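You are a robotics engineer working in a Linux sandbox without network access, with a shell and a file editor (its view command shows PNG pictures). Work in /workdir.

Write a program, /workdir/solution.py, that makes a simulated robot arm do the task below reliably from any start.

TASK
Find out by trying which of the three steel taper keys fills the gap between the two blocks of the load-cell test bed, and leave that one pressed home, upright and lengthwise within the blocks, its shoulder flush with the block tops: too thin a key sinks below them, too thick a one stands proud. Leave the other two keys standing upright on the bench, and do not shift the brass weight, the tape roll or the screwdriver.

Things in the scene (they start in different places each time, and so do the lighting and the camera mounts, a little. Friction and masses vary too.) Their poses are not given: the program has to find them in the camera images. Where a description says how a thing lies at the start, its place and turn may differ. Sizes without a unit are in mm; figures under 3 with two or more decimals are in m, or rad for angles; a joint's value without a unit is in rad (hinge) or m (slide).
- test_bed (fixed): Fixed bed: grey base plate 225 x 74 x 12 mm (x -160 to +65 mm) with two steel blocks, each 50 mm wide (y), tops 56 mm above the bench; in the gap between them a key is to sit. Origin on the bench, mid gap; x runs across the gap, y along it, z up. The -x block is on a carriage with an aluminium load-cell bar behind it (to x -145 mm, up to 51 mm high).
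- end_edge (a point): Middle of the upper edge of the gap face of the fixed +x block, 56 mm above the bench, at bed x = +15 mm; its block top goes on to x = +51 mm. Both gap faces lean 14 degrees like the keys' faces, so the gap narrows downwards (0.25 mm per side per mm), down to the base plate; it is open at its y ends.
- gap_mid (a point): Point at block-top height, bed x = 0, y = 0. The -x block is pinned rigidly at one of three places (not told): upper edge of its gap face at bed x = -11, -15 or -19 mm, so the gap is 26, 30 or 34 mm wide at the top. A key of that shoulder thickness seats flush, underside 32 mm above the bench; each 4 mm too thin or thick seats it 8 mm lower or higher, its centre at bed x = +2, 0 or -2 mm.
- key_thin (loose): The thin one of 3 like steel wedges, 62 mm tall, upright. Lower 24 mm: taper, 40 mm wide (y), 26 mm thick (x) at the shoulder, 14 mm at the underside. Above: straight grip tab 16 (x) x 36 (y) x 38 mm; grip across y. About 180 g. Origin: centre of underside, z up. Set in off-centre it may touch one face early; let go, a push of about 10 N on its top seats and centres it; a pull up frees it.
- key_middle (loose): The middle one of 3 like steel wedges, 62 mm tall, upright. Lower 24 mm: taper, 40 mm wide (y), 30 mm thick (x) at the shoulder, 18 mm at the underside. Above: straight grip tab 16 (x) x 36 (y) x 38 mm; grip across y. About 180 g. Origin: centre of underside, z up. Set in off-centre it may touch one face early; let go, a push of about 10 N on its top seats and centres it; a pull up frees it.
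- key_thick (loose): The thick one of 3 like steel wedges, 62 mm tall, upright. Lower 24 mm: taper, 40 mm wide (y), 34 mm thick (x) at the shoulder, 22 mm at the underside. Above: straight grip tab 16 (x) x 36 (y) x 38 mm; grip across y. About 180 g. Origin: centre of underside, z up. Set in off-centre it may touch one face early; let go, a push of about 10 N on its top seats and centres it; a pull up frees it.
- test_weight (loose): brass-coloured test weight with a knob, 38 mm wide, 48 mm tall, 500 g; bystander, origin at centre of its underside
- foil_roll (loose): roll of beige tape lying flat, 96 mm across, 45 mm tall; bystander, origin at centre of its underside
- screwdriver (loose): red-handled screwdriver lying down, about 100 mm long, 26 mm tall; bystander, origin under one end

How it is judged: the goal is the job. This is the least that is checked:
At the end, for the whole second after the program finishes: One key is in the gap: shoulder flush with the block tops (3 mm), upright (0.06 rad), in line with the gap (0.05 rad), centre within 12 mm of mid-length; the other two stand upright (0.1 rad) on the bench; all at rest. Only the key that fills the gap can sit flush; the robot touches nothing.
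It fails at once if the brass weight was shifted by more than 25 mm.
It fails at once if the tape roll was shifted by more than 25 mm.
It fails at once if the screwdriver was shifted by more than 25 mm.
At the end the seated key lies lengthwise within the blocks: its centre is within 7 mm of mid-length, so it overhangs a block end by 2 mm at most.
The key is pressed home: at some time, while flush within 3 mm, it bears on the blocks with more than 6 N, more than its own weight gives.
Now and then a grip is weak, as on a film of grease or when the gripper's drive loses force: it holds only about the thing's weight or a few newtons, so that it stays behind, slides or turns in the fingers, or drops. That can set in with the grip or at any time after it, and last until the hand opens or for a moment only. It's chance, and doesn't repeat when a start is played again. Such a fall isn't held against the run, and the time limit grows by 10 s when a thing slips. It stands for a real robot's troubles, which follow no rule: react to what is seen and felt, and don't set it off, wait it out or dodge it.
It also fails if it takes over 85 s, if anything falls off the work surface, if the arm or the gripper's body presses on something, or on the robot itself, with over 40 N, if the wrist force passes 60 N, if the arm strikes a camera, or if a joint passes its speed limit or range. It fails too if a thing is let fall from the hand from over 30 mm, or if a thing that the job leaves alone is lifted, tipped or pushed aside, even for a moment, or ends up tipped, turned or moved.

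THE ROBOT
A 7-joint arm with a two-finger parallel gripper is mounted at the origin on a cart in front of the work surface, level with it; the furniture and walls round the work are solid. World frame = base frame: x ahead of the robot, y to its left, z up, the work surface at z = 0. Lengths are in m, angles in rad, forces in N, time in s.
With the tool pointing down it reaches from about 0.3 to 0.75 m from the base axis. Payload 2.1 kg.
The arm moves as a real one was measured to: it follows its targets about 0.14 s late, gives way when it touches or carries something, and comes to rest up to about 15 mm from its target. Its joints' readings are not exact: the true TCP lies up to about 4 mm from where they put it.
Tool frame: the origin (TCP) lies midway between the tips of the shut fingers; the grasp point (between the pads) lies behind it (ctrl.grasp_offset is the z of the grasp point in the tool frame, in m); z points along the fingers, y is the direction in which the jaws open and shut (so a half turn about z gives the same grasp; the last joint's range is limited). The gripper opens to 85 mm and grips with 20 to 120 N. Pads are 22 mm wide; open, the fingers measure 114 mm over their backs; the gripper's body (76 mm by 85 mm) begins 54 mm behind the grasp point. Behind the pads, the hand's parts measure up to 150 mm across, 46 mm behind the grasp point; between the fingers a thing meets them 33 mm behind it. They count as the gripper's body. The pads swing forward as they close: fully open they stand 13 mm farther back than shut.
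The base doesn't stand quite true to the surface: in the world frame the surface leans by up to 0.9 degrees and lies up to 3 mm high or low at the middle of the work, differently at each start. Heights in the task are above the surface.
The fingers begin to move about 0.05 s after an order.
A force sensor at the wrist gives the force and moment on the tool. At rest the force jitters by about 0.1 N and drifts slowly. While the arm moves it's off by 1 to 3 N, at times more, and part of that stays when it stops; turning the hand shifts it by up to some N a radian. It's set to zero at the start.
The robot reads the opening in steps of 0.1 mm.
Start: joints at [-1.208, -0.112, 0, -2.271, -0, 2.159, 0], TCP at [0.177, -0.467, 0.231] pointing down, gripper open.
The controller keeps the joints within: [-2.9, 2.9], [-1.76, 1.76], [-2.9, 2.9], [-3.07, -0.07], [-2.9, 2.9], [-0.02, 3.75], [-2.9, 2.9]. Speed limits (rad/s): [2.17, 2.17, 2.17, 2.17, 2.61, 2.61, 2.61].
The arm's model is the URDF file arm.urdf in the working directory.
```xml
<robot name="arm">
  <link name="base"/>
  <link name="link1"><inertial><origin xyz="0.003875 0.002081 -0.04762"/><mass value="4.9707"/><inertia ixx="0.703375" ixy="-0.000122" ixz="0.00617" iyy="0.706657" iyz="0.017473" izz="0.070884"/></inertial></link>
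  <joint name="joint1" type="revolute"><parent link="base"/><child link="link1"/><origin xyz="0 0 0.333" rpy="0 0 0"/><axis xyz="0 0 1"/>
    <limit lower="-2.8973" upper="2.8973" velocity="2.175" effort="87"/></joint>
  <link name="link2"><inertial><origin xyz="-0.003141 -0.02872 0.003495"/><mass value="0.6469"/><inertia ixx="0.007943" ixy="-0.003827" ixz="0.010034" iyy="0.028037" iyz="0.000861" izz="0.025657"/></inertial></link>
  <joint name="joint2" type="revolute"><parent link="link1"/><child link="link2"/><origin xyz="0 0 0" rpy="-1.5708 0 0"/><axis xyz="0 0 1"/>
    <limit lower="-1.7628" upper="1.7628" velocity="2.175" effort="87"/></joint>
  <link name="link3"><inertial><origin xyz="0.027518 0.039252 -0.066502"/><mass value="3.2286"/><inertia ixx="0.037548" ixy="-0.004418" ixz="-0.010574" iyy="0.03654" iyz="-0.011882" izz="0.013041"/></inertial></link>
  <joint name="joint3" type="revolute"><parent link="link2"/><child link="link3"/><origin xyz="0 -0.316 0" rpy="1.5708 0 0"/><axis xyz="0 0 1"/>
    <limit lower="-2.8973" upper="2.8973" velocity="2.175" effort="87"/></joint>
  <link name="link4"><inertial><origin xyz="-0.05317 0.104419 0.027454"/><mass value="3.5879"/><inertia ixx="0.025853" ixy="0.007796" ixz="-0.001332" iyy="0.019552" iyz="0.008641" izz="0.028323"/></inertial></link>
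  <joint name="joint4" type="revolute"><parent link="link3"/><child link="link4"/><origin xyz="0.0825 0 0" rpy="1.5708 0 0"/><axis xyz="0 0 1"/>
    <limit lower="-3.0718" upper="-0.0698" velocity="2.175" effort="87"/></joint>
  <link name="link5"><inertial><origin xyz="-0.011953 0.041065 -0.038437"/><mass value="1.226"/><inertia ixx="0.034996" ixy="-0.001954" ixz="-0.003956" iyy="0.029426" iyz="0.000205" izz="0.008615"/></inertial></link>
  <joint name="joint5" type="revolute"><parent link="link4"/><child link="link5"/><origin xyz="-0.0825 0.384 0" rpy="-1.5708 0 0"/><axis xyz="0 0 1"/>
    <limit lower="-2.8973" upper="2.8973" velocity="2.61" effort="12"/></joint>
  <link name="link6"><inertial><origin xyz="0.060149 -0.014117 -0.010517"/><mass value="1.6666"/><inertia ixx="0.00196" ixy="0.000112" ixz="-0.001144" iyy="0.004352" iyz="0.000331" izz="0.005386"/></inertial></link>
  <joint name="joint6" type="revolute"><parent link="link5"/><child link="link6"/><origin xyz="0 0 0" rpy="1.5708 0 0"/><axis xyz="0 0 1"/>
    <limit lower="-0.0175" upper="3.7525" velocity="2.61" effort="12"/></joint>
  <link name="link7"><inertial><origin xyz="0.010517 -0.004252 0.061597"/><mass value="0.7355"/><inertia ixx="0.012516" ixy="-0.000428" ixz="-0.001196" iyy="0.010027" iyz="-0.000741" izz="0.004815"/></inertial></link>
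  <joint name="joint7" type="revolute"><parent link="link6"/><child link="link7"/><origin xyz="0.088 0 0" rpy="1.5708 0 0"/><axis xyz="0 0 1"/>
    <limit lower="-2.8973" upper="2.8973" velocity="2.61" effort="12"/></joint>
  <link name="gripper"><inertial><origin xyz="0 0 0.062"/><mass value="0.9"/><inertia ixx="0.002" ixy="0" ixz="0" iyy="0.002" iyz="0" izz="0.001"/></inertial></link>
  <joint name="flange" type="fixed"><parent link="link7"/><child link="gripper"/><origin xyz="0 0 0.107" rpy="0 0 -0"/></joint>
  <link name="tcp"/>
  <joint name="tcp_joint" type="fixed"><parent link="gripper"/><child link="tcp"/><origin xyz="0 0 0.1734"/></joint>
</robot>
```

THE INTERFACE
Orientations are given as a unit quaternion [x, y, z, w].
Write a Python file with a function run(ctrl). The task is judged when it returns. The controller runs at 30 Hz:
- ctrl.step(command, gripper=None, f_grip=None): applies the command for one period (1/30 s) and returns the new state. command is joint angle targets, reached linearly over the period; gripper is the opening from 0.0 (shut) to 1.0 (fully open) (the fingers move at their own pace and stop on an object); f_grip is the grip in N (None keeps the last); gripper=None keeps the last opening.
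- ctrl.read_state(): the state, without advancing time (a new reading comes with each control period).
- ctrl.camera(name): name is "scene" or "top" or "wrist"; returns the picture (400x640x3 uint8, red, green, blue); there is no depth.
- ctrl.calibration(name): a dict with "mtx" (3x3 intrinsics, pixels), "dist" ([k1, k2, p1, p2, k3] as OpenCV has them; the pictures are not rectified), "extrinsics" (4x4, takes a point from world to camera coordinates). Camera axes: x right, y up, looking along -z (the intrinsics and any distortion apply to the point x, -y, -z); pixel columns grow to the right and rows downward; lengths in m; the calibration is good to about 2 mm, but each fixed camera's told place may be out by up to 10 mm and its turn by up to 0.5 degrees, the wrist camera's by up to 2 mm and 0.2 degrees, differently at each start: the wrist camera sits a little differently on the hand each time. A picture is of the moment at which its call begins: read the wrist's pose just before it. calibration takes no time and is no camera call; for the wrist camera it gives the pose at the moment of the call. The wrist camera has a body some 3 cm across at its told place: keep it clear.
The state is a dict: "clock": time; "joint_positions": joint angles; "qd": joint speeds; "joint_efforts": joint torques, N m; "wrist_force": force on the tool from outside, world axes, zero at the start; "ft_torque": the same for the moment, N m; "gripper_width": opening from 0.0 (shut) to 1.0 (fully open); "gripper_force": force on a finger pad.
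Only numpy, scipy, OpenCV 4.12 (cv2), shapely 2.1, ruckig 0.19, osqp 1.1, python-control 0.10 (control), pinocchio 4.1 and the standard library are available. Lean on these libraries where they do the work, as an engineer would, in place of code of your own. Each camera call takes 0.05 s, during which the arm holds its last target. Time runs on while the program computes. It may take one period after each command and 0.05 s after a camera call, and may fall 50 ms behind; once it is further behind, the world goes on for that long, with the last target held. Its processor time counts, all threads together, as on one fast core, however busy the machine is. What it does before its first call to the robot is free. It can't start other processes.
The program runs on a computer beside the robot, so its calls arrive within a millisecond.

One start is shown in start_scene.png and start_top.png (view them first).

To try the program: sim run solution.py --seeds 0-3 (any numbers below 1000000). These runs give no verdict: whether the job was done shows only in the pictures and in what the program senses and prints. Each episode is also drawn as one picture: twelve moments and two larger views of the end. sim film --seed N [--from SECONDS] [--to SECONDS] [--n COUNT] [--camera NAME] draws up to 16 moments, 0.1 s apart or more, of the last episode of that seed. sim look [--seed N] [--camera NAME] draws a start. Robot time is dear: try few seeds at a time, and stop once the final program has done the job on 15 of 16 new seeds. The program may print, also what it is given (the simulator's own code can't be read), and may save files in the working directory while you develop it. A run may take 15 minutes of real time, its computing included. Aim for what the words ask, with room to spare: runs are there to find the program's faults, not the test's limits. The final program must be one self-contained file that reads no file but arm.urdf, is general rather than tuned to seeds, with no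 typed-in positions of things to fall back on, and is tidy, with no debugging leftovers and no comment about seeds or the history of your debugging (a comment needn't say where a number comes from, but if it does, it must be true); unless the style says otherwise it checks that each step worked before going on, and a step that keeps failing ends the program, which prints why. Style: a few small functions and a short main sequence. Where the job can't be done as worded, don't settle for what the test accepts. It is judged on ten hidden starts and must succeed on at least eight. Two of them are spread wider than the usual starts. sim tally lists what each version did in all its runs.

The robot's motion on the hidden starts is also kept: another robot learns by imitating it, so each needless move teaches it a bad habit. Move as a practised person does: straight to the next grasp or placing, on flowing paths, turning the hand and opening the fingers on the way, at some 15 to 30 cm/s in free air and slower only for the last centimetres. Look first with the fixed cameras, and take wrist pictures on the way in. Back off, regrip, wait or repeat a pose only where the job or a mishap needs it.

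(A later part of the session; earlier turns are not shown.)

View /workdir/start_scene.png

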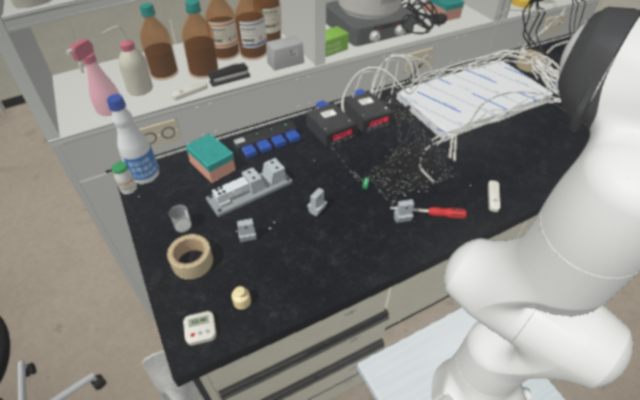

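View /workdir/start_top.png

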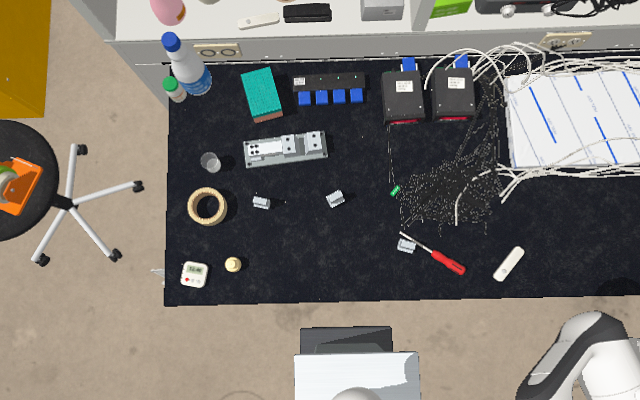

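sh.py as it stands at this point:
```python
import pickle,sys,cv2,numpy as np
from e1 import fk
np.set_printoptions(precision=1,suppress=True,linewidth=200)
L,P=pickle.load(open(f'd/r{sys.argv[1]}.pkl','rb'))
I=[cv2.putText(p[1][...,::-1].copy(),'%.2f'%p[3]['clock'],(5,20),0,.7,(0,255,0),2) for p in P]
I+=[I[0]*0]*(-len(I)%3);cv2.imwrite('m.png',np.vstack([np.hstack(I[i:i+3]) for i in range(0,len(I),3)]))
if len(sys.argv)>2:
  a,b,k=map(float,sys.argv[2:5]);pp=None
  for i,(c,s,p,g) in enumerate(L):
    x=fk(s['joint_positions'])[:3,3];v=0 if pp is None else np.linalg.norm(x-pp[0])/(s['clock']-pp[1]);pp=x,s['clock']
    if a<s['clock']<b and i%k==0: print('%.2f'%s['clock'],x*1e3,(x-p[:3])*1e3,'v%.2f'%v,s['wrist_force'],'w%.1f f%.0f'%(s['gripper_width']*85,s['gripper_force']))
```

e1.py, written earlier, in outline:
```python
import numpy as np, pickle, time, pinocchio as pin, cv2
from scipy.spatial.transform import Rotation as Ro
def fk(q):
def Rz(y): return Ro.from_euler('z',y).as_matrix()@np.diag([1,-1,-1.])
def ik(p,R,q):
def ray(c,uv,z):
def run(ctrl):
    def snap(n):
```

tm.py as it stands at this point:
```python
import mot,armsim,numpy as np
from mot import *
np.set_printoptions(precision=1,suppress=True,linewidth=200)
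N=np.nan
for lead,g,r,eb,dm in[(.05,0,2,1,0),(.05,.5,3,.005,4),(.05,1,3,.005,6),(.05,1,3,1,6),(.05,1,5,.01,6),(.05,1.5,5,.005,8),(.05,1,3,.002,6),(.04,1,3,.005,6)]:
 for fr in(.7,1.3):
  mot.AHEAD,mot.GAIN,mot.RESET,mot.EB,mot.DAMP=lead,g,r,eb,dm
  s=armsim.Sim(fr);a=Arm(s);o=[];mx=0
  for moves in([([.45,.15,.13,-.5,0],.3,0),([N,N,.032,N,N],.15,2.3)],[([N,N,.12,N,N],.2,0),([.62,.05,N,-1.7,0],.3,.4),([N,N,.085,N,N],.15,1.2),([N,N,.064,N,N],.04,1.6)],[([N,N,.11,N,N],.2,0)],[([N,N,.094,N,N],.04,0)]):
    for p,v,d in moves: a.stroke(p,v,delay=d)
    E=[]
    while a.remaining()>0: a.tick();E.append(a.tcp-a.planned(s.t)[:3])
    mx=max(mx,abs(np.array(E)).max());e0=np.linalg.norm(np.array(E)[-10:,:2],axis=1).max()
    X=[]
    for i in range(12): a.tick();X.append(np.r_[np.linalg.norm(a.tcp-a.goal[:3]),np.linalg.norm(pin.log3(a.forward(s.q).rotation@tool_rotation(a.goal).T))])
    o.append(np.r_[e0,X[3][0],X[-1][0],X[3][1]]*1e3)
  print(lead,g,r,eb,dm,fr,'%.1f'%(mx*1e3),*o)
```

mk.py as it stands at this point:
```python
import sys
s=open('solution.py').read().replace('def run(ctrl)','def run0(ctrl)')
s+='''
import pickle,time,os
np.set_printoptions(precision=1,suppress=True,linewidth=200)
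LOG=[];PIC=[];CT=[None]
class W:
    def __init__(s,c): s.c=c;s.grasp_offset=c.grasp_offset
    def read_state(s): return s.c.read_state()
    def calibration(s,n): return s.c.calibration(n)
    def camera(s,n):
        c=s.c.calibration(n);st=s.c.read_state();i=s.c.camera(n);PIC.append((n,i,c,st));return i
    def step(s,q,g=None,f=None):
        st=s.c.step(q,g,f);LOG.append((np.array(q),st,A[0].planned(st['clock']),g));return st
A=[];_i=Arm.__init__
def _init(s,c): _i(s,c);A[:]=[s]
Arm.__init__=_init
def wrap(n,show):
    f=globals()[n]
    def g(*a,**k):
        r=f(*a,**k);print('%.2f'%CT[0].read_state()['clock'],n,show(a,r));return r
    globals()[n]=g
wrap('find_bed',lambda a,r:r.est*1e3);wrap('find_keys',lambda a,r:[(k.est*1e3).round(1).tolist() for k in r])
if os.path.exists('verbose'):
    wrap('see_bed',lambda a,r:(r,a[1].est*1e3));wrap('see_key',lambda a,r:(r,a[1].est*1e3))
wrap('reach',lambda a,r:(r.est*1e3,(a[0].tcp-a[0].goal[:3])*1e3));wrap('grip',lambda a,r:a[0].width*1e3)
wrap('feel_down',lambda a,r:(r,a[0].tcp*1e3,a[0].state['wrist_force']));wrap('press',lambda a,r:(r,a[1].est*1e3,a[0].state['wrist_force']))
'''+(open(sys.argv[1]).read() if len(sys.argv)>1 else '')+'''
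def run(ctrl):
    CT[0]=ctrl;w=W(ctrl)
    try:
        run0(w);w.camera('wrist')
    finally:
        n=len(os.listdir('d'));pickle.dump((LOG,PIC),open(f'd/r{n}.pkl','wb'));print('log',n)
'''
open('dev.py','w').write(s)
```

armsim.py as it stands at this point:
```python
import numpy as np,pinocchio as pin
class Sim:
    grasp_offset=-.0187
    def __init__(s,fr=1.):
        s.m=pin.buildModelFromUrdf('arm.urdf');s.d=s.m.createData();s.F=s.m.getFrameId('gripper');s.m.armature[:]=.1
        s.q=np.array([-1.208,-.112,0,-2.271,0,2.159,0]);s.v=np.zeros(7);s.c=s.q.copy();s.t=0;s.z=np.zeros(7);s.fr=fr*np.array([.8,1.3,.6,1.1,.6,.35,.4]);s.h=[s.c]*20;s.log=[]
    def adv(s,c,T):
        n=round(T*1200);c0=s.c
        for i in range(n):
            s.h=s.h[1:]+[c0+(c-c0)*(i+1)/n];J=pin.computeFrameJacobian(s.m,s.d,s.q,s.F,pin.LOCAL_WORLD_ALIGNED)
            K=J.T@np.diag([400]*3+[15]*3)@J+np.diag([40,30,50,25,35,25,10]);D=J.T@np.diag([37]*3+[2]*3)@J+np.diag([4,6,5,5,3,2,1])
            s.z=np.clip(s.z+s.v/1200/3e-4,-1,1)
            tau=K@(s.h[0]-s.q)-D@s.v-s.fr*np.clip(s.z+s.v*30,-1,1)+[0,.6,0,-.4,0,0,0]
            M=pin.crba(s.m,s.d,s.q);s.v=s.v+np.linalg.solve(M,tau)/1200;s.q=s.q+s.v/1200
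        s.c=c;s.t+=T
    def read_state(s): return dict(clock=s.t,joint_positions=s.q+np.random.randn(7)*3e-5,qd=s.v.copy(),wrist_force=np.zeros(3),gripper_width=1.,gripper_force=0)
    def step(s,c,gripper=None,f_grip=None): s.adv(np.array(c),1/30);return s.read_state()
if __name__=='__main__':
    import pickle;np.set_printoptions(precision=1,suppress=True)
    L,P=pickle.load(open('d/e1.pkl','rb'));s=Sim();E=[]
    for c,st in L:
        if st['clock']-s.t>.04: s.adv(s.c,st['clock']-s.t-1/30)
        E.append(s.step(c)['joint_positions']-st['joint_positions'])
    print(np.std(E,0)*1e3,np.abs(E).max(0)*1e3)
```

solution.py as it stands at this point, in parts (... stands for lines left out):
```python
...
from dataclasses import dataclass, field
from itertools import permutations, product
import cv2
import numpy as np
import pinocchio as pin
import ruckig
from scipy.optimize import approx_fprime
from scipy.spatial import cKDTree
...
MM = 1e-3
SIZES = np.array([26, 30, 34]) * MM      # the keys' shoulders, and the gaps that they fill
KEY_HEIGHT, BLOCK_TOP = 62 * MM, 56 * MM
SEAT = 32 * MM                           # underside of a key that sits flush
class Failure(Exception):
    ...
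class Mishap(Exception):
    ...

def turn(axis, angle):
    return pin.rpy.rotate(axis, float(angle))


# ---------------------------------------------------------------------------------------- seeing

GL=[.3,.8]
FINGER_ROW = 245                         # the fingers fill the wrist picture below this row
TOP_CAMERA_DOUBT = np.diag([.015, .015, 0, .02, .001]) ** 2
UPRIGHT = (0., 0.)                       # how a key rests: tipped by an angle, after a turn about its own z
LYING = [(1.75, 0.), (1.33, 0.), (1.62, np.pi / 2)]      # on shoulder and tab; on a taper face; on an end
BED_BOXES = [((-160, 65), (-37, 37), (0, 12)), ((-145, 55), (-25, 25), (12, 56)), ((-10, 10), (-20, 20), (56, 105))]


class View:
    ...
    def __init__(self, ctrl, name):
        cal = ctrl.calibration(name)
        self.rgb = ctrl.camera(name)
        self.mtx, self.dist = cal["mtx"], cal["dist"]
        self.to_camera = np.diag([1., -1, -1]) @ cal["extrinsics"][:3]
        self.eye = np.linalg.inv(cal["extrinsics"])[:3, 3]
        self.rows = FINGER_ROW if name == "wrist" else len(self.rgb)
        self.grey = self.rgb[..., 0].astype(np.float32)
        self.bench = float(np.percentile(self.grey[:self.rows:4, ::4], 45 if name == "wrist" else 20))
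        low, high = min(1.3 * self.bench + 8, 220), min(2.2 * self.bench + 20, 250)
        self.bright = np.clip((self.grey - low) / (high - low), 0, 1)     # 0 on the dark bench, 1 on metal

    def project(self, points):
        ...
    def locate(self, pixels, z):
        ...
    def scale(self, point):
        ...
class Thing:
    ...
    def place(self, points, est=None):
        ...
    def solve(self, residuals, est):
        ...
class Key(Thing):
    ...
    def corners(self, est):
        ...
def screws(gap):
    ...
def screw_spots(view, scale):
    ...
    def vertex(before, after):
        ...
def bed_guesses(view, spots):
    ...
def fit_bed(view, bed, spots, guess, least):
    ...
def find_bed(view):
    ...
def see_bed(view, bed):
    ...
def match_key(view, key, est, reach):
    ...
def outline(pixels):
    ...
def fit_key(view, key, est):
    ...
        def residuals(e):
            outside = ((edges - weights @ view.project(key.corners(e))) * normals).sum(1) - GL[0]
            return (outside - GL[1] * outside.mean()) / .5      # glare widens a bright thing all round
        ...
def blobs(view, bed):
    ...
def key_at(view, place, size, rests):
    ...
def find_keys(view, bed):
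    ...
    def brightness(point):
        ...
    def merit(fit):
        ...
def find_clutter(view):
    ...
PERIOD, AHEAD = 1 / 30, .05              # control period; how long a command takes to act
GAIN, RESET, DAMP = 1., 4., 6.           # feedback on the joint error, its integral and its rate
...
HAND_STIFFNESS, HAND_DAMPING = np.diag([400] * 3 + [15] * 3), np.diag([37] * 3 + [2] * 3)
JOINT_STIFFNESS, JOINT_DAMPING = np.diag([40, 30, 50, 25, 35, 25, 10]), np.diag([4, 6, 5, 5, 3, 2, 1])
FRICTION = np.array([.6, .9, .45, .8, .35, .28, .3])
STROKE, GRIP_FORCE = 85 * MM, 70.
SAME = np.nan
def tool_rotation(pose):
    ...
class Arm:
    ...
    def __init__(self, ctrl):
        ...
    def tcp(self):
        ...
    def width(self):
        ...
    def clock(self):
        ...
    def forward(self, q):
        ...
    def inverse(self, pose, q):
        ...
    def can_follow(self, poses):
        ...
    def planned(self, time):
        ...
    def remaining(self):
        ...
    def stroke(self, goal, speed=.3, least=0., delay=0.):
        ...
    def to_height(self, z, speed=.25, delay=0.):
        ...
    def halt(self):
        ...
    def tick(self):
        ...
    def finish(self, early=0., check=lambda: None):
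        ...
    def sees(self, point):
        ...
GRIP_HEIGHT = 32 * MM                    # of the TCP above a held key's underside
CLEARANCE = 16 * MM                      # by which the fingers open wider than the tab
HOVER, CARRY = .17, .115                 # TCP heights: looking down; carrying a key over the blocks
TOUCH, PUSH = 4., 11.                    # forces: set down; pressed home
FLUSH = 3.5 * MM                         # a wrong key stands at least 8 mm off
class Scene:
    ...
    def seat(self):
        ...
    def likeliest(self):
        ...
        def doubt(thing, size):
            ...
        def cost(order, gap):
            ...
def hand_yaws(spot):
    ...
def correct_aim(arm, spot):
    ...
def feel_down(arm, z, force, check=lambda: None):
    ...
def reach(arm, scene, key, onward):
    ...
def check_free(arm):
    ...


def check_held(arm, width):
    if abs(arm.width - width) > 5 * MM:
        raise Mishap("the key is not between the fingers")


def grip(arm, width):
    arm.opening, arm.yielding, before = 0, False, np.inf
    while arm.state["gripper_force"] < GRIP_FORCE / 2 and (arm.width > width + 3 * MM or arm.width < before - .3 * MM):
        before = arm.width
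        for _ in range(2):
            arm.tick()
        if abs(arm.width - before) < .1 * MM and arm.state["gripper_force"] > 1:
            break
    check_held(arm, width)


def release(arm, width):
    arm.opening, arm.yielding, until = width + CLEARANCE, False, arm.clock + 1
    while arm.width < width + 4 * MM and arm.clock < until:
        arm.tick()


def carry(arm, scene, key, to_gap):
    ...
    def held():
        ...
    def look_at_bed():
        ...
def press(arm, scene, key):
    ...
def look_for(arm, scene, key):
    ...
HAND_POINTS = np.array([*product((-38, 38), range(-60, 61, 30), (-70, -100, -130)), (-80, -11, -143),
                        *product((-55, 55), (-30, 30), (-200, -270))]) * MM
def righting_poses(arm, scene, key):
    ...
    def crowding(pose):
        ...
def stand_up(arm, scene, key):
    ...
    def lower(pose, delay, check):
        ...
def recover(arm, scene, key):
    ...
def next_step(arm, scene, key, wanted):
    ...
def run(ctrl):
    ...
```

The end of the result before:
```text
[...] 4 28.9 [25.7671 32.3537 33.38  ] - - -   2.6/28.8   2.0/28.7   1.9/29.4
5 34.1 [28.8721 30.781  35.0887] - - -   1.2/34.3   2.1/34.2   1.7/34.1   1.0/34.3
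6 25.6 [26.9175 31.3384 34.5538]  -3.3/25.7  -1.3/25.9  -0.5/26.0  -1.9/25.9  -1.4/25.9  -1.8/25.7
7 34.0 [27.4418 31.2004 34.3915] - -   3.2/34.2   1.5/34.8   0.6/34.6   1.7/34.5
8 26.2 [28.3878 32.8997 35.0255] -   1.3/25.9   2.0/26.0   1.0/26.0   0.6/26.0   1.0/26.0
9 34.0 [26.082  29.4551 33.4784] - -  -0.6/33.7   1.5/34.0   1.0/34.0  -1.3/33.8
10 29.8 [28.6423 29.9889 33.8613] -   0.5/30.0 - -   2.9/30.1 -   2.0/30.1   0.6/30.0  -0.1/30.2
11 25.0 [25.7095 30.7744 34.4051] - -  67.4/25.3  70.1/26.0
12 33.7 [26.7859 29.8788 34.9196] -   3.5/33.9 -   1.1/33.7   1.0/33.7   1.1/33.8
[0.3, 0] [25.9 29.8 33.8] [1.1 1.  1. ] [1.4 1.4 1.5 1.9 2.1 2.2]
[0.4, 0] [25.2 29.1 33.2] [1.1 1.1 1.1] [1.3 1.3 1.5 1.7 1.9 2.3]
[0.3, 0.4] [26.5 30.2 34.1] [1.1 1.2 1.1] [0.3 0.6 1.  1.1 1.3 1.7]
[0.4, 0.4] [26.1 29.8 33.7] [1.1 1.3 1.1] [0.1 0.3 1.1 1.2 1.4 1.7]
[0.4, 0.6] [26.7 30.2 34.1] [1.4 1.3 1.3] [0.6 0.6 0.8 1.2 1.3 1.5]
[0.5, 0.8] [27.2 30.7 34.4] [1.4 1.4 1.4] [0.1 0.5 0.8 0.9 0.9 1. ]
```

```bash
cd /workdir; python - <<'E'
s=open('solution.py').read()
s=s.replace("GL=[.3,.8]\n","").replace("GL[0]",".3").replace("GL[1]","view.glare")
s=s.replace("        self.grey = ","        self.glare = .7 if name == \"wrist\" else 0.        # share of an all-round misfit put down to glare\n        self.grey = ")
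s=s.replace("      # glare widens a bright thing all round","")
s=s.replace("13, 57)","13, 56.3)").replace("8, 51)","8, 50.5)")
a=s.index("def grip(");b=s.index("def release")
s=s[:a]+'''def grip(arm, width):
    arm.opening, arm.yielding, start, before = 0, False, arm.clock, np.inf
    while arm.state["gripper_force"] < GRIP_FORCE / 2 and (arm.clock < start + .2 or arm.width < before - .2 * MM):
        before = arm.width
        arm.tick()
    check_held(arm, width)


'''+s[b:]
open('solution.py','w').write(s)
s=open('mk.py').read()
a=s.index("wrap('find_bed'");b=s.index("'''+(open")
s=s[:a]+'''wrap('find_keys',lambda a,r:(a[1].est*1e3,[(k.est*1e3)[[0,1,4]].round(1).tolist() for k in r]))
wrap('reach',lambda a,r:(a[2].est*1e3,(a[0].tcp-a[0].goal[:3])*1e3))
wrap('feel_down',lambda a,r:(r,a[0].tcp*1e3,a[0].state['wrist_force']));wrap('press',lambda a,r:(a[1].bed.est*1e3))
wrap('look_for',lambda a,r:(r,a[2].est*1e3,a[2].rest));wrap('righting_poses',lambda a,r:np.array(r).round(3).tolist())
'''+s[b:]
s=s.replace("n=len(os.listdir('d'));","n=len(os.listdir('d'));n=f'{n}_{os.getpid()%97}';")
s=s.replace("run0(w);w.camera('wrist')","run0(w)")
s=s.replace("print('log',n)","print('log',n,'weak ticks',sum(1 for c,st,p,g in LOG if g==0 and 30<st['gripper_width']*85<36 and st['gripper_force']<50))")
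open('mk.py','w').write(s)
E
python mk.py; sim run dev.py --seeds 9,11,12,19,21,28,32,33 | grep -v -e drawn -e printed
```

```text
seed 9: ran (9.35 s, 0.07 s of it while the program computed)
  peaks (forces smoothed over 0.04 s; joint_speed as a share of its limit): {'wrist_N': 16.71, 'joint_speed': 0.47}
    0.12 find_keys (array([  678.2,    36.8,    -0.3, -1375.3,    29.9]), [[490.4, -80.5, 29.5], [516.1, 212.3, 33.9], [448.6, -8.8, 26.3], [406.7, -417.7, 28.0], [645.1, 377.3, 24.0]])
    3.05 reach (array([ 479.7,  -82.2,   -1. , 1296.6,   29.5]), array([-0.2,  1.1, -1.6]))
    5.65 feel_down (True, array([670. ,  37.1,  60.6]), array([-3. ,  1.2,  7.5]))
    7.12 feel_down (True, array([669.5,  37. ,  92. ]), array([-4.8, -0.3, 14.6]))
    8.05 press [  668.4    37.7     0.3 -1370.4    29.7]
    tried the key of about 29 mm: its shoulder stands -2.3 mm
    done: this key fills the gap and is pressed home
    log 14_48 weak ticks 1
seed 11: ran (9.78 s, 0.07 s of it while the program computed)
  peaks (forces smoothed over 0.04 s; joint_speed as a share of its limit): {'wrist_N': 17.08, 'joint_speed': 0.72}
    0.12 find_keys (array([  667.3,    93.2,    -1.7, -1895.8,    25. ]), [[376.6, 267.5, 30.4], [546.4, 41.1, 34.3], [455.5, 45.5, 25.4], [376.1, -427.3, 28.2], [604.4, 376.2, 34.7]])
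    3.32 reach (array([ 466.9,   46.6,   -0.8, 1310.2,   25.9]), array([-0.4,  0.9, -2.5]))
    6.08 feel_down (False, array([681.3,  92.5,  53.6]), array([-0.8,  0.6,  3.2]))
    7.55 feel_down (True, array([680.9,  92.2,  92.2]), array([-4.9, -0.9, 15.7]))
    8.48 press [  679.9    94.3    -1.  -1896.5    25.8]
    tried the key of about 26 mm: its shoulder stands -0.8 mm
    done: this key fills the gap and is pressed home
    log 16_51 weak ticks 69
seed 12: ran (10.03 s, 0.07 s of it while the program computed)
  peaks (forces smoothed over 0.04 s; joint_speed as a share of its limit): {'wrist_N': 14.78, 'joint_speed': 0.41}
    0.12 find_keys (array([  670.7,   185.4,    -0.9, -1799.4,    30. ]), [[539.8, 104.4, 31.0], [409.5, 121.3, 33.4], [429.3, -41.8, 27.1], [345.1, -422.4, 27.7]])
    3.62 reach (array([536.1, 101.5,   1.9, 228.8,  29.7]), array([-0.2,  0.5, -1.1]))
    6.37 feel_down (True, array([666.9, 181.7,  63.8]), array([-3.4, -1.7, 10. ]))
    7.80 feel_down (True, array([666.6, 183.1,  96.1]), array([-4.1, -1.2, 13.8]))
    8.73 press [  665.8   183.6     1.  -1790.9    30.4]
    tried the key of about 30 mm: its shoulder stands +1.0 mm
    done: this key fills the gap and is pressed home
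    log 13_49 weak ticks 1
seed 19: ran (10.46 s, 0.07 s of it while the program computed)
  peaks (forces smoothed over 0.04 s; joint_speed as a share of its limit): {'wrist_N': 17.18, 'joint_speed': 0.45}
    0.12 find_keys (array([  678.5,   102.4,    -0.7, -1876.5,    30. ]), [[547.3, 289.5, 29.3], [514.7, 29.1, 24.6], [450.9, -141.8, 29.9], [403.4, -413.4, 27.5], [612.2, 391.8, 34.8]])
    4.19 reach (array([538.5, 280.9,  -0.2, 843.7,  29.8]), array([ 0.1, -0.2, -0.9]))
    6.79 feel_down (True, array([671.7,  91.9,  62.3]), array([-5.8, -2. , 11.9]))
    8.22 feel_down (True, array([671.6,  93.5,  95.6]), array([-5.1, -0.7, 15.6]))
    9.16 press [  670.     94.5     1.4 -1876.6    30.1]
    tried the key of about 30 mm: its shoulder stands +0.2 mm
    done: this key fills the gap and is pressed home
    log 15_50 weak ticks 1
seed 21: ran (9.75 s, 0.07 s of it while the program computed)
  peaks (forces smoothed over 0.04 s; joint_speed as a share of its limit): {'wrist_N': 18.79, 'joint_speed': 0.6}
    0.12 find_keys (array([  672.8,   153.4,    -0.1, -1855.8,    26.4]), [[345.1, 336.7, 30.2], [420.2, 177.7, 34.7], [505.0, 76.7, 23.4], [355.5, -403.2, 27.7], [663.9, 383.8, 23.9], [203.5, -9.0, 35.2]])
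    3.48 reach (array([ 493.2,   70.7,    1.4, 2078.3,   25.8]), array([-0.3,  0.2, -1.9]))
    6.02 feel_down (True, array([661. , 144.3,  59.9]), array([-4.3, -0.9, 12.3]))
    7.52 feel_down (True, array([660.9, 144.8,  93.5]), array([-4.5, -0.9, 15.6]))
    8.45 press [  661.1   147.1     0.3 -1852.3    26.1]
    tried the key of about 26 mm: its shoulder stands -0.7 mm
    done: this key fills the gap and is pressed home
    log 17_85 weak ticks 1
seed 28: ran (9.56 s, 0.06 s of it while the program computed)
  peaks (forces smoothed over 0.04 s; joint_speed as a share of its limit): {'wrist_N': 18.25, 'joint_speed': 0.39}
    0.11 find_keys (array([  615.1,   161.3,     0.2, -1889.3,    26.4]), [[492.2, 1.6, 26.3], [449.4, 158.2, 30.5], [541.1, 227.0, 34.2], [357.0, -356.7, 27.7], [634.0, 398.8, 35.2]])
    3.24 reach (array([489.3,  -7.3,   3.7, 353.5,  25.6]), array([-0.2,  0.8, -1.3]))
    5.89 feel_down (True, array([613.8, 147.3,  63.5]), array([-2.6, -1.1,  5.3]))
    7.33 feel_down (True, array([613.2, 149. ,  97.7]), array([-5.2, -0.5, 17. ]))
    8.26 press [  613.1   151.      2.  -1893.1    26.1]
    tried the key of about 26 mm: its shoulder stands +1.7 mm
    done: this key fills the gap and is pressed home
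    log 18_94 weak ticks 64
seed 32: ran (9.22 s, 0.11 s of it while the program computed)
  peaks (forces smoothed over 0.04 s; joint_speed as a share of its limit): {'wrist_N': 24.42, 'joint_speed': 0.68}
    0.16 find_keys (array([  490.1,   -28.9,     0.1, -1695.7,    34.5]), [[512.1, 185.3, 30.7], [551.4, 307.7, 28.0], [501.8, -152.7, 34.2], [407.1, -393.2, 27.9], [355.5, 352.8, 34.3], [497.8, 333.5, 26.3], [449.4, 381.2, 32.7], [657.3, 417.1, 35.9]])
    2.92 reach (array([ 498. , -166.3,   -0.3,  549.1,   34.2]), array([ 0.1,  1. , -1.2]))
    5.46 feel_down (True, array([488.9, -41.6,  64.6]), array([-6.2, -0.1, 15.4]))
    6.99 feel_down (True, array([489.1, -40.7,  94.9]), array([-7.3,  1.8, 20.1]))
    7.92 press [  488.    -43.6     1.6 -1693.     34. ]
    tried the key of about 34 mm: its shoulder stands -0.7 mm
    done: this key fills the gap and is pressed home
    log 19_7 weak ticks 57
seed 33: ran (9.62 s, 0.07 s of it while the program computed)
  peaks (forces smoothed over 0.04 s; joint_speed as a share of its limit): {'wrist_N': 17.71, 'joint_speed': 0.55}
    0.12 find_keys (array([  616.1,   117.3,    -0.8, -1740.9,    26. ]), [[479.8, 111.8, 25.9], [447.2, -2.4, 30.7], [487.7, -128.2, 34.1], [376.6, -466.0, 27.7], [429.9, 335.3, 34.5], [640.9, 399.8, 32.0]])
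    3.56 reach (array([ 477.4,  114.6,   -1.4, 2260.5,   26.9]), array([-0.2,  0.1, -1.9]))
    5.99 feel_down (True, array([616.2, 118.4,  61.2]), array([-2.8,  0.4,  6.6]))
    7.39 feel_down (True, array([616. , 118. ,  91.9]), array([-5.6, -0.8, 16.5]))
    8.32 press [  615.2   120.7    -2.6 -1740.     26.9]
    tried the key of about 27 mm: its shoulder stands +0.5 mm
    done: this key fills the gap and is pressed home
    log 20_20 weak ticks 1
8 run
```

```bash
cd /workdir; python sh.py 18_94 3.2 6.1 3;python sh.py 19_7 2.9 5.6 3; python sh.py 16_51 3.3 6.4 3
```

View /workdir/m.png

```text
3.24 [489.   -6.5  30.5] [-0.2  0.8 -1.3] v0.00 [0.5 0.5 0.3] w52.0 f0
3.34 [489.   -7.   30.3] [-0.3  0.3 -1.5] v0.01 [0.2 0.2 0.3] w46.2 f0
3.44 [489.6  -7.2  31.1] [ 0.3  0.1 -0.7] v0.03 [ 0.9  1.1 -0.6] w34.9 f70
3.54 [489.5  -7.3  31.4] [ 0.2  0.  -1.2] v0.01 [ 0.2  0.3 -2.7] w34.9 f70
3.64 [489.2  -7.5  34.8] [-0.1 -0.2 -3.6] v0.06 [-0.3  1.2 -3.4] w34.9 f70
3.74 [489.7  -8.6  47.7] [ 0.4 -1.3 -4.9] v0.16 [ 0.8 -0.4 -3.4] w35.1 f57
3.84 [489.5  -8.9  67.8] [ 0.1 -1.7 -4.2] v0.21 [-0.6  0.1 -3.2] w35.2 f47
3.94 [490.3  -6.4  89. ] [-0.6 -1.2 -2.7] v0.21 [-1.  -2.8 -1.9] w35.2 f47
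4.04 [495.1   2.4 105.4] [-1.5 -0.2 -1.4] v0.19 [-1.   0.1 -0.5] w35.2 f47
4.14 [505.2  18.  113.6] [-2.4  0.9 -0.2] v0.22 [-0.3 -1.  -0.7] w35.2 f47
4.24 [520.1  38.9 116.1] [-3.   1.2  1.1] v0.27 [-3.8 -0.3 -2.5] w35.2 f47
4.34 [538.1  61.2 116.2] [-2.3  0.4  1.2] v0.29 [-1.2 -3.  -3.4] w35.2 f47
4.44 [556.2  84.5 115.5] [-1.6  0.6  0.5] v0.29 [ 0.2 -1.3 -3.9] w35.2 f47
4.54 [573.9 107.8 115. ] [-1.3  0.6 -0. ] v0.29 [-1.7 -0.9 -1.4] w35.2 f47
4.64 [590.5 129.7 114.8] [-1.   0.7 -0.2] v0.26 [-0.4  0.7 -2.2] w35.2 f47
4.74 [603.9 147.1 114.7] [-0.2  1.3 -0.3] v0.19 [ 0.1  2.3 -0.7] w35.2 f47
4.89 [614.1 160.3 114.5] [ 0.7  2.5 -0.5] v0.06 [ 0.7  2.1 -1.3] w35.2 f47
4.99 [614.8 158.5 114.2] [ 0.9  2.3 -0.7] v0.05 [-0.2  1.1 -1. ] w35.2 f47
5.09 [614.7 151.8 112.1] [ 1.5  0.6 -0.9] v0.08 [-0.7 -0.1 -1.2] w35.2 f47
5.19 [614.  147.2 105.4] [ 1.1 -1.9  0.1] v0.09 [-0.3 -0.3 -1.1] w35.2 f47
5.29 [613.3 147.2  95.4] [ 0.4 -1.8  0.9] v0.11 [ 0.4 -0.3 -0.3] w35.2 f47
5.39 [613.  149.   84.5] [ 0.2 -0.   1.1] v0.11 [-0.7  0.2 -1.5] w35.2 f47
5.49 [613.4 149.6  76.4] [0.5 0.5 0.3] v0.07 [ 1.1 -0.5 -2.4] w35.2 f47
5.59 [613.6 148.5  72. ] [ 0.8 -0.5  0.2] v0.04 [ 0.2  0.2 -1.9] w35.2 f47
5.69 [614.  147.7  68.4] [ 1.2 -1.3  0.6] v0.04 [-0.7 -0.6 -0.8] w35.2 f47
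5.79 [613.7 147.   64.7] [ 0.8 -2.   0.8] v0.04 [-1.2 -0.7  0.5] w35.2 f47
5.89 [613.8 147.3  63.5] [ 0.9 -1.8  3.7] v0.00 [-2.6 -1.1  5.3] w35.2 f47
5.99 [614.2 148.   62.9] [ 1.3 -1.   4. ] v0.02 [-0.5 -0.5  1. ] w41.1 f0
6.09 [614.1 149.5  61.7] [1.3 0.5 2. ] v0.01 [-0.7  0.9 -0.7] w51.9 f0
2.99 [ 497.9 -165.8   30.4] [-0.1  0.5 -1.3] v0.01 [-0.1  0.1 -0. ] w50.6 f0
3.09 [ 497.7 -166.3   30.3] [-0.3  0.  -1.5] v0.00 [-1.3  2.3  3.8] w36.4 f2
3.19 [ 498.3 -166.7   31.5] [ 0.3 -0.4 -0.5] v0.00 [-0.3 -0.  -1.7] w34.9 f70
3.29 [ 498.1 -166.3   32.9] [ 0.1 -0.  -2.7] v0.03 [-1.5  1.2 -4.3] w34.9 f70
3.39 [ 498.3 -166.9   42.3] [ 0.3 -0.6 -4.6] v0.13 [-0.5  1.4 -3.7] w35.5 f25
3.49 [ 498.1 -168.1   60.7] [ 0.1 -1.8 -4.4] v0.20 [-1.3 -1.5 -2.1] w35.5 f23
3.59 [ 497.5 -166.8   82.2] [-0.5 -1.4 -3.1] v0.21 [ 0.4  1.1 -2.4] w35.5 f23
3.69 [ 497.2 -161.5  100.9] [-0.5 -0.7 -1.7] v0.18 [-1.5  0.9  0.1] w35.5 f23
3.79 [ 497.5 -150.8  112. ] [ 0.3 -0.3 -0.4] v0.15 [-1.1 -0.9  1.2] w35.5 f23
3.89 [ 496.8 -134.   114.6] [ 0.6  0.6 -0.3] v0.18 [ 1.1  0.5 -0.7] w35.5 f23
4.04 [ 494.8 -105.6  113.7] [ 0.1  0.4 -1.3] v0.19 [-1.5  1.4 -0.6] w35.5 f23
4.14 [493.  -89.  113.7] [-0.2 -0.6 -1.3] v0.17 [ 0.2 -0.8 -0.1] w35.5 f23
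4.24 [490.7 -73.4 114.1] [ 0.1  1.  -0.9] v0.15 [-0.6  0.5 -0.8] w35.5 f23
4.34 [488.2 -60.4 114.4] [-0.1  1.  -0.6] v0.13 [ 0.2 -2.2 -1.3] w35.5 f23
4.44 [486.6 -49.2 114.6] [-0.7  0.2 -0.4] v0.10 [-0.  -0.5 -1.7] w35.5 f23
4.59 [486.3 -39.5 114.6] [-0.7  1.2 -0.1] v0.04 [-0.9  1.5 -2.6] w35.5 f23
4.69 [487.1 -39.2 112.9] [-0.7  1.2  1.7] v0.04 [-0.1  0.1 -0.1] w35.5 f23
4.79 [488.1 -40.  105.1] [-0.3  0.9  3.2] v0.10 [ 0.4 -0.6 -0.5] w35.5 f23
4.89 [488.  -40.3  92.9] [-0.4  0.6  2.2] v0.13 [-0.3 -0.5 -0.7] w35.5 f23
4.99 [487.9 -39.9  81.4] [-0.5  1.   1. ] v0.10 [-0.4 -0.3 -3.5] w35.5 f23
5.09 [488.3 -40.   74.7] [-0.1  0.9  0.2] v0.05 [-0.7 -0.6 -1.9] w35.5 f23
5.19 [488.3 -40.7  71.1] [-0.2  0.3  0.6] v0.03 [-0.3 -0.7 -1.6] w35.5 f23
5.29 [488.5 -40.9  67.8] [ 0.  -0.   1.3] v0.03 [-0.2 -1.  -1.1] w35.5 f23
5.39 [488.9 -41.6  64.7] [ 0.5 -0.7  2.2] v0.02 [-4.9  0.9 11.8] w34.8 f77
5.49 [488.9 -41.6  64.6] [ 0.5 -0.7  5.6] v0.00 [-6.6  0.2 16.9] w34.8 f77
5.59 [489.8 -40.8  63.5] [1.4 0.2 4.5] v0.03 [-0.1 -0.2  0.5] w45.5 f0
3.35 [466.6  47.5  29.5] [-0.4  0.9 -2.4] v0.00 [-0.4 -0.   0. ] w52.0 f0
3.45 [466.6  47.   29.5] [-0.3  0.3 -2.4] v0.01 [-0.  -0.2  0.2] w41.3 f0
3.55 [467.5  46.6  30.7] [ 0.6  0.  -1.2] v0.02 [-0.4 -0.3 -0.1] w34.6 f70
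3.65 [467.3  47.   31.8] [ 0.4  0.3 -2.1] v0.02 [-0.3  0.4 -2.1] w34.6 f70
3.75 [467.5  46.8  38.2] [ 0.5  0.2 -4.2] v0.10 [-0.4  1.  -3.9] w35.2 f34
3.85 [467.9  45.5  53.8] [ 1.  -1.2 -4.9] v0.18 [ 1.4 -0.  -3. ] w35.5 f25
3.95 [467.6  45.8  74.8] [ 0.2 -0.9 -4. ] v0.21 [-0.4  1.3 -0.8] w35.5 f25
4.05 [469.7  46.7  94.6] [-2.2 -1.1 -3. ] v0.19 [-1.8 -0.1 -0.2] w35.5 f25
4.15 [480.4  50.  108.2] [-4.2 -0.5 -1.9] v0.18 [-3.4 -1.3 -1.6] w35.5 f25
4.25 [500.7  55.3 115.2] [-5.1  0.   0.6] v0.25 [-2.5  1.5 -2.2] w35.5 f25
4.40 [543.5  63.7 116. ] [-4.5 -0.9  1. ] v0.30 [ 1.2  1.  -0.8] w35.5 f25
4.50 [573.7  69.7 114.6] [-5.5 -1.5 -0.4] v0.34 [-2.3 -1.5 -1.8] w35.5 f25
4.60 [610.3  76.9 115.3] [-3.8 -1.2  0.3] v0.38 [-1.4  1.5 -0.9] w35.5 f25
4.70 [644.   83.5 115.2] [-2.  -0.9  0.2] v0.31 [ 0.7  0.2 -2.4] w35.5 f25
4.80 [666.7  88.5 113.6] [-0.2 -0.3 -1.4] v0.19 [ 1.6  1.  -1.1] w35.5 f25
4.95 [680.3  92.8 111.7] [ 0.5  1.  -3. ] v0.04 [ 1.6 -0.4 -1.9] w35.5 f25
5.05 [680.1  93.1 109.1] [-0.5  0.7 -2. ] v0.04 [-0.6 -0.3 -0.2] w35.5 f25
5.15 [679.5  91.5 101. ] [-0.8 -1.2 -0.5] v0.10 [-0.8  0.6  0.2] w35.5 f25
5.25 [679.5  90.9  89. ] [-0.7 -1.8 -0.5] v0.12 [-0.2 -0.8 -1.1] w35.5 f25
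5.35 [679.6  92.2  77.6] [-0.6 -0.5 -0.7] v0.11 [ 0.   1.1 -2.1] w35.5 f25
5.45 [680.   92.6  70.3] [-0.2 -0.1 -1. ] v0.06 [ 0.   0.4 -2. ] w35.5 f25
5.55 [680.6  91.3  66.3] [ 0.3 -1.4 -0.9] v0.04 [ 0.4  0.6 -1.1] w35.5 f24
5.65 [681.1  92.   63.7] [ 0.8 -0.7  0.6] v0.02 [-0.5  0.2  1.9] w35.5 f25
5.75 [681.1  92.1  62.4] [ 0.9 -0.6  3.3] v0.01 [-1.  -0.3  3.2] w35.5 f25
5.85 [681.1  92.   59.4] [ 0.8 -0.7  4.3] v0.04 [-0.9 -0.6  3.2] w35.5 f25
5.95 [681.1  91.8  55.1] [ 0.9 -0.9  3.7] v0.04 [-0.3 -0.1  2.1] w35.6 f25
6.05 [681.3  92.5  53.7] [ 1.1 -0.3  3.3] v0.01 [-0.3 -0.1  2. ] w35.6 f24
6.15 [681.3  92.6  53.4] [ 1.1 -0.1  3.1] v0.00 [0.6 0.9 2. ] w37.0 f0
6.25 [680.7  91.9  52. ] [ 0.4 -0.9  1.4] v0.02 [-0.  -0.2 -0.8] w50.9 f0
6.35 [680.9  92.5  53.2] [ 0.7 -0.3 -1. ] v0.03 [-0.2 -1.  -1.8] w52.0 f0
```

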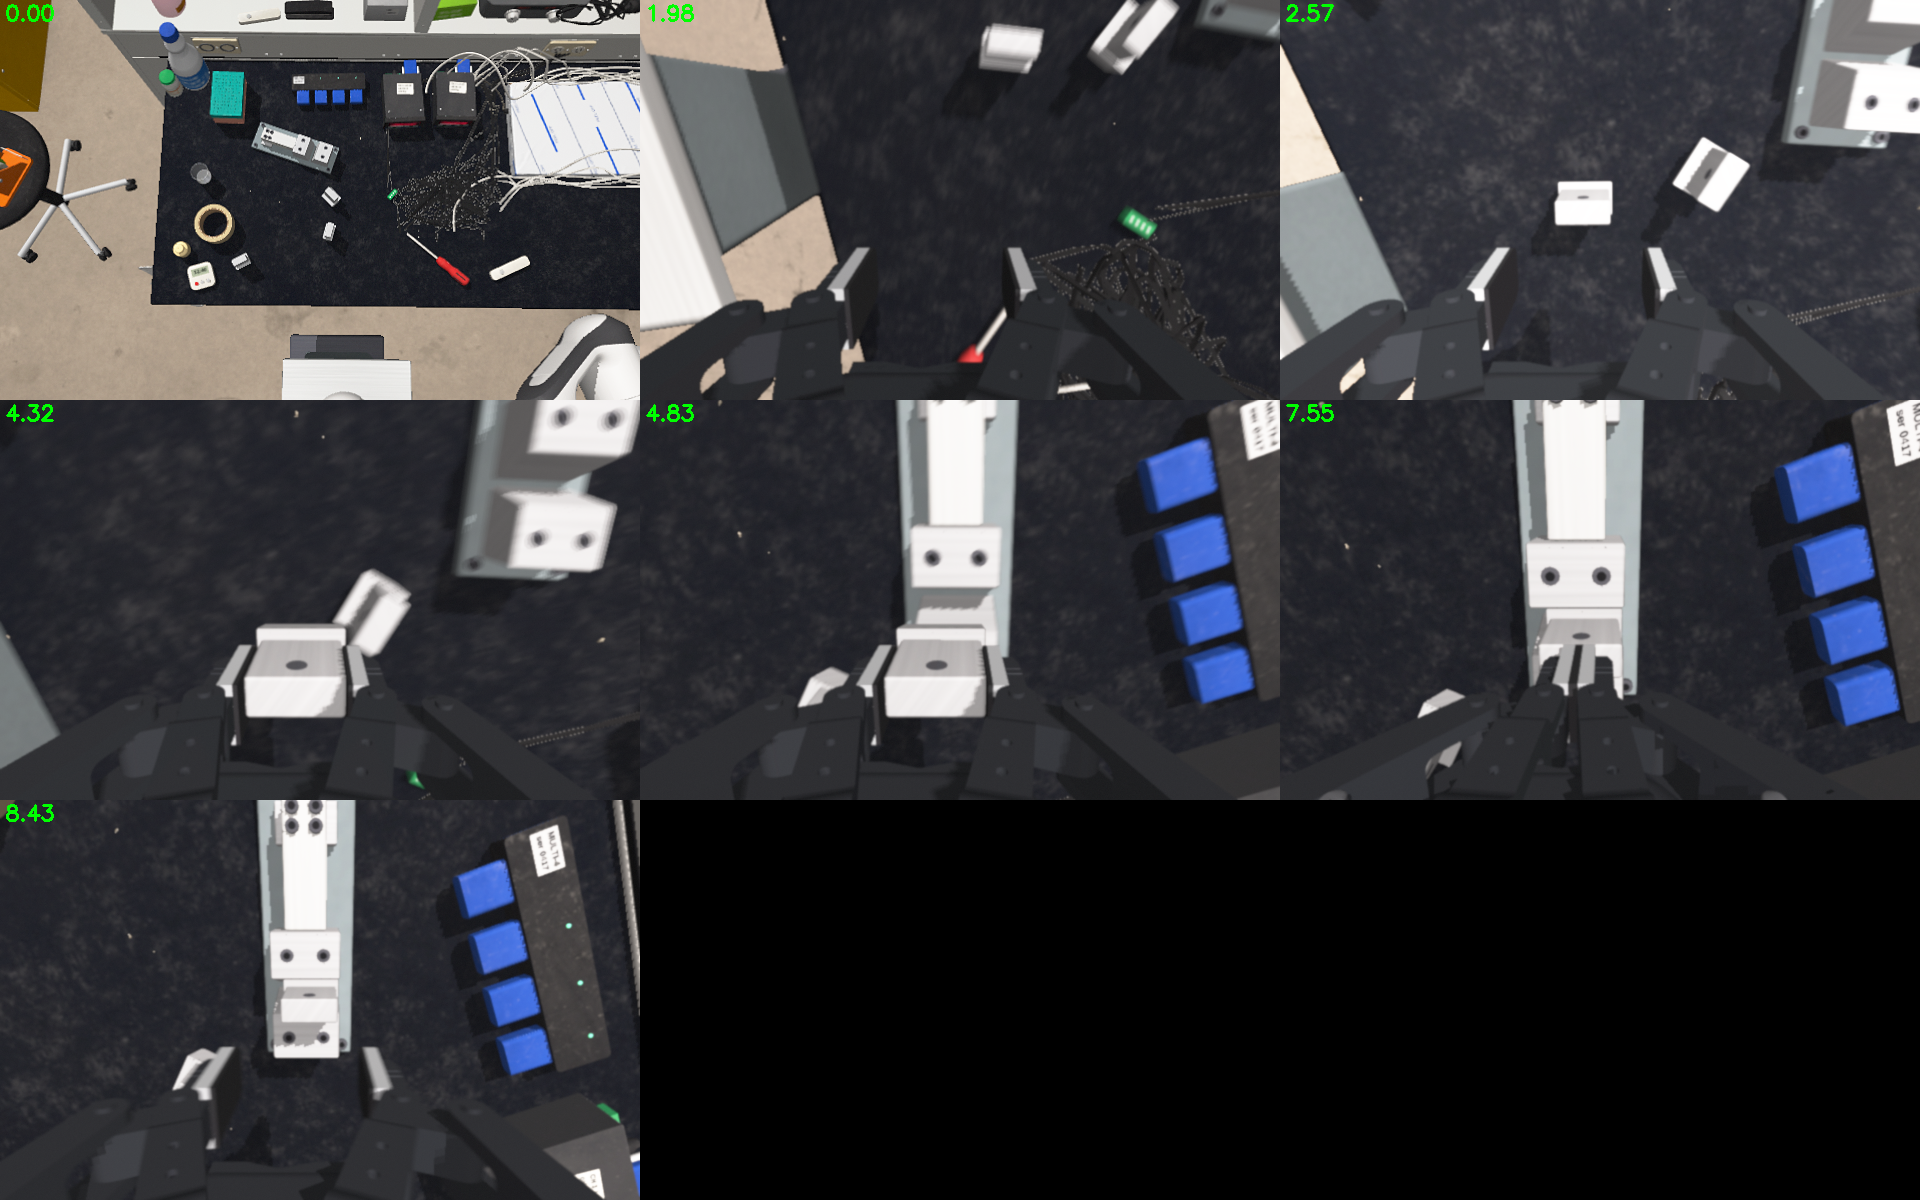

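```bash
cd /workdir; cat > fa.py <<'E'
import pickle,numpy as np,pinocchio as pin
from e1 import m,d
np.set_printoptions(precision=3,suppress=True,linewidth=200)
F=m.getFrameId('gripper');R=[[] for _ in range(7)];AA={}
for n in['14_48','16_51','13_49','15_50','17_85','18_94','19_7','20_20']:
    L,P=pickle.load(open(f'd/r{n}.pkl','rb'))
    t=np.array([l[1]['clock'] for l in L]);C=np.array([l[0] for l in L]);Q,V,E=[np.array([l[1][k] for l in L]) for k in('joint_positions','qd','joint_efforts')]
    for i in range(3,len(L)-2):
        if t[i+1]-t[i-3]>.14 or L[i][3]==0 or t[i]>3.3: continue
        a=(V[i+1]-V[i-1])*15;q=Q[i];J=pin.computeFrameJacobian(m,d,q,F,pin.LOCAL_WORLD_ALIGNED).copy()
        Ma=pin.crba(m,d,q)@a;tau=E[i]-pin.rnea(m,d,q,V[i],0*q)
        for j in range(7):
            if abs(V[i,j])>.03:R[j].append([Ma[j],a[j],np.sign(V[i,j]),V[i,j],1,tau[j]])
        K=J.T@np.diag([400]*3+[15]*3)@J+np.diag([40,30,50,25,35,25,10]);D=J.T@np.diag([37]*3+[2]*3)@J+np.diag([4,6,5,5,3,2,1])
        for dl in(0,.25,.5,.75,1,1.5):
            c=np.array([np.interp(t[i]-dl/30,t,C[:,j]) for j in range(7)]);AA.setdefault(dl,[]).append(np.c_[K@(c-q),-D@V[i],tau])
for j in range(7):
    r=np.array(R[j])
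    if len(r)>20:x=np.linalg.lstsq(r[:,:5],r[:,5])[0];print(j,len(r),x,(r[:,:5]@x-r[:,5]).std())
for dl,r in AA.items():
    r=np.vstack(r);x=np.linalg.lstsq(r[:,:2],r[:,2])[0];print(dl,x,(r[:,:2]@x-r[:,2]).std())
E
python fa.py
```

```text
0 612 [ 0.868  0.21   0.378 -0.251  0.378] 0.20894058267224275
1 574 [ 0.923  0.322  1.427 -0.036 -0.872] 0.19627332712460918
2 599 [ 0.923  0.172  0.362 -0.223 -0.004] 0.23067285282109687
3 529 [ 1.014  0.101  0.946 -0.4    0.5  ] 0.125228003151628
4 512 [ 1.067  0.029  0.855 -0.045  0.028] 0.02306345411444268
5 553 [ 0.844  0.033  0.393 -0.095  0.03 ] 0.03248721735498614
6 571 [ 0.726  0.036  0.383 -0.041  0.021] 0.02114667437893392
0 [0.893 1.109] 0.30633485604522875
0.25 [0.951 1.118] 0.25545114829232923
0.5 [1.004 1.11 ] 0.21787241917793737
0.75 [1.045 1.081] 0.21185193939780136
1 [1.07  1.028] 0.24826002157410293
1.5 [1.071 0.863] 0.37270481427479407
```

```bash
cd /workdir; sed -i 's/s.m.armature\[:\]=.1/s.m.armature[:]=[.1,.2,.1,.1,.03,.03,.03]/; s/\[.8,1.3,.6,1.1,.6,.35,.4\]/[.38,1.43,.36,.95,.85,.39,.38]/; s/+\[0,.6,0,-.4,0,0,0\]/+[-.38,.87,0,-.5,0,0,0]/; s/\[s.c\]\*20/[s.c]*24/' armsim.py
cat > tm.py <<'E'
import solution as S,armsim,numpy as np
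from solution import *
np.set_printoptions(precision=1,suppress=True,linewidth=200)
N=np.nan;F0=S.FRICTION;F1=np.array([.3,1.15,.3,.75,.65,.3,.3])
for F,g,r,dm in[(F0,1,4,6),(F1,1,4,6),(F1,.6,4,6),(F1,1,4,9),(F1,.7,3,9),(F1,1,4,12),(F1,1.4,5,12)]:
 for fr in(.8,1.2):
  S.FRICTION,S.GAIN,S.RESET,S.DAMP=F,g,r,dm
  s=armsim.Sim(fr);a=Arm(s);o=[];mx=0;J=[]
  for moves,tc in(([([.45,.15,.17,-.5,0],.3,0),([N,N,.032,N,N],.2,2.3)],2.65),([([N,N,.115,N,N],.25,0),([.66,.05,N,-1.7,0],.3,.35),([N,N,.08,N,N],.13,1.5),([N,N,.064,N,N],.04,1.9)],1.35),([([N,N,.11,N,N],.2,0)],9),([([N,N,.094,N,N],.04,0)],9)):
    t0=s.t
    for p,v,d in moves: a.stroke(p,v,delay=d)
    E=[]
    while a.remaining()>0:
      if s.t>t0+tc: tc=99;s.adv(s.c,.05);a.stroke(a.goal+[.002,.005,0,0,0],least=.3)
      a.tick();E.append(a.tcp-a.planned(s.t)[:3]);J.append(s.c)
    mx=max(mx,abs(np.array(E)).max());e0=np.linalg.norm(np.array(E)[-18:,:2],axis=1).max()
    for i in range(6): a.tick()
    o.append(np.r_[e0,np.linalg.norm(a.tcp-a.goal[:3]),np.linalg.norm(pin.log3(a.forward(s.q).rotation@tool_rotation(a.goal).T))]*1e3)
  print(F[0],g,r,dm,fr,'%.1f'%(mx*1e3),*o,np.diff(J,2,axis=0).std()*1e3)
E
OMP_NUM_THREADS=1 python tm.py
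```

```text
0.6 1 4 6 0.8 2.6 [1.4 1.2 3.4] [0.9 0.4 1.4] [0.9 0.4 0.9] [0.6 0.2 0.6] 4.65644819909521
0.6 1 4 6 1.2 3.7 [1.8 1.8 3.6] [1.8 0.6 3.4] [1.9 0.5 2.4] [1.1 0.6 2. ] 4.6539143520852875
0.3 1 4 6 0.8 2.6 [1.3 0.7 1.3] [0.8 0.3 1.3] [1.  0.6 1.4] [0.7 0.4 0.6] 4.5922674208386125
0.3 1 4 6 1.2 2.9 [1.9 2.  3.4] [1.5 0.5 3.4] [1.9 0.2 2.8] [1.4 0.6 1.1] 4.486091780924328
0.3 0.6 4 6 0.8 2.9 [1.7 0.8 2. ] [0.7 0.3 0.8] [1.2 0.8 1.4] [0.7 0.5 0.6] 4.6032536503148584
0.3 0.6 4 6 1.2 3.8 [2.3 2.6 3.6] [1.8 0.8 3.2] [2. 0. 3.] [1.4 0.7 2.1] 4.5249694621084
0.3 1 4 9 0.8 2.6 [1.4 0.7 1.3] [0.7 0.4 1. ] [1.  0.6 1.3] [0.6 0.4 0.4] 4.638277305476064
0.3 1 4 9 1.2 2.7 [1.9 2.2 3.4] [1.4 0.4 3.2] [1.8 0.4 2.5] [1.3 0.8 1.1] 4.492858478089436
0.3 0.7 3 9 0.8 3.1 [1.4 1.  1.5] [0.7 0.5 1.3] [0.9 0.7 1.6] [0.7 0.4 0.4] 4.6117731839030816
0.3 0.7 3 9 1.2 2.7 [1.6 2.5 3.7] [1.4 0.7 4. ] [2.  0.6 2.7] [1.3 1.2 1.9] 4.460281919274534
0.3 1 4 12 0.8 2.6 [1.5 0.8 1.3] [0.6 0.3 1. ] [0.9 0.6 1.4] [0.6 0.4 0.4] 4.664901428054905
0.3 1 4 12 1.2 2.6 [2.  2.2 3.5] [1.3 0.4 3.1] [1.8 0.5 2.4] [1.3 0.9 1.3] 4.501837705585812
0.3 1.4 5 12 0.8 2.3 [1.8 0.5 0.8] [0.8 0.3 0.9] [0.9 0.5 1.2] [0.6 0.4 0.5] 4.847098819740466
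0.3 1.4 5 12 1.2 2.4 [2.  1.8 3.4] [1.3 0.3 2.8] [1.7 0.5 1.9] [1.3 0.6 1.2] 4.643479835012588
```

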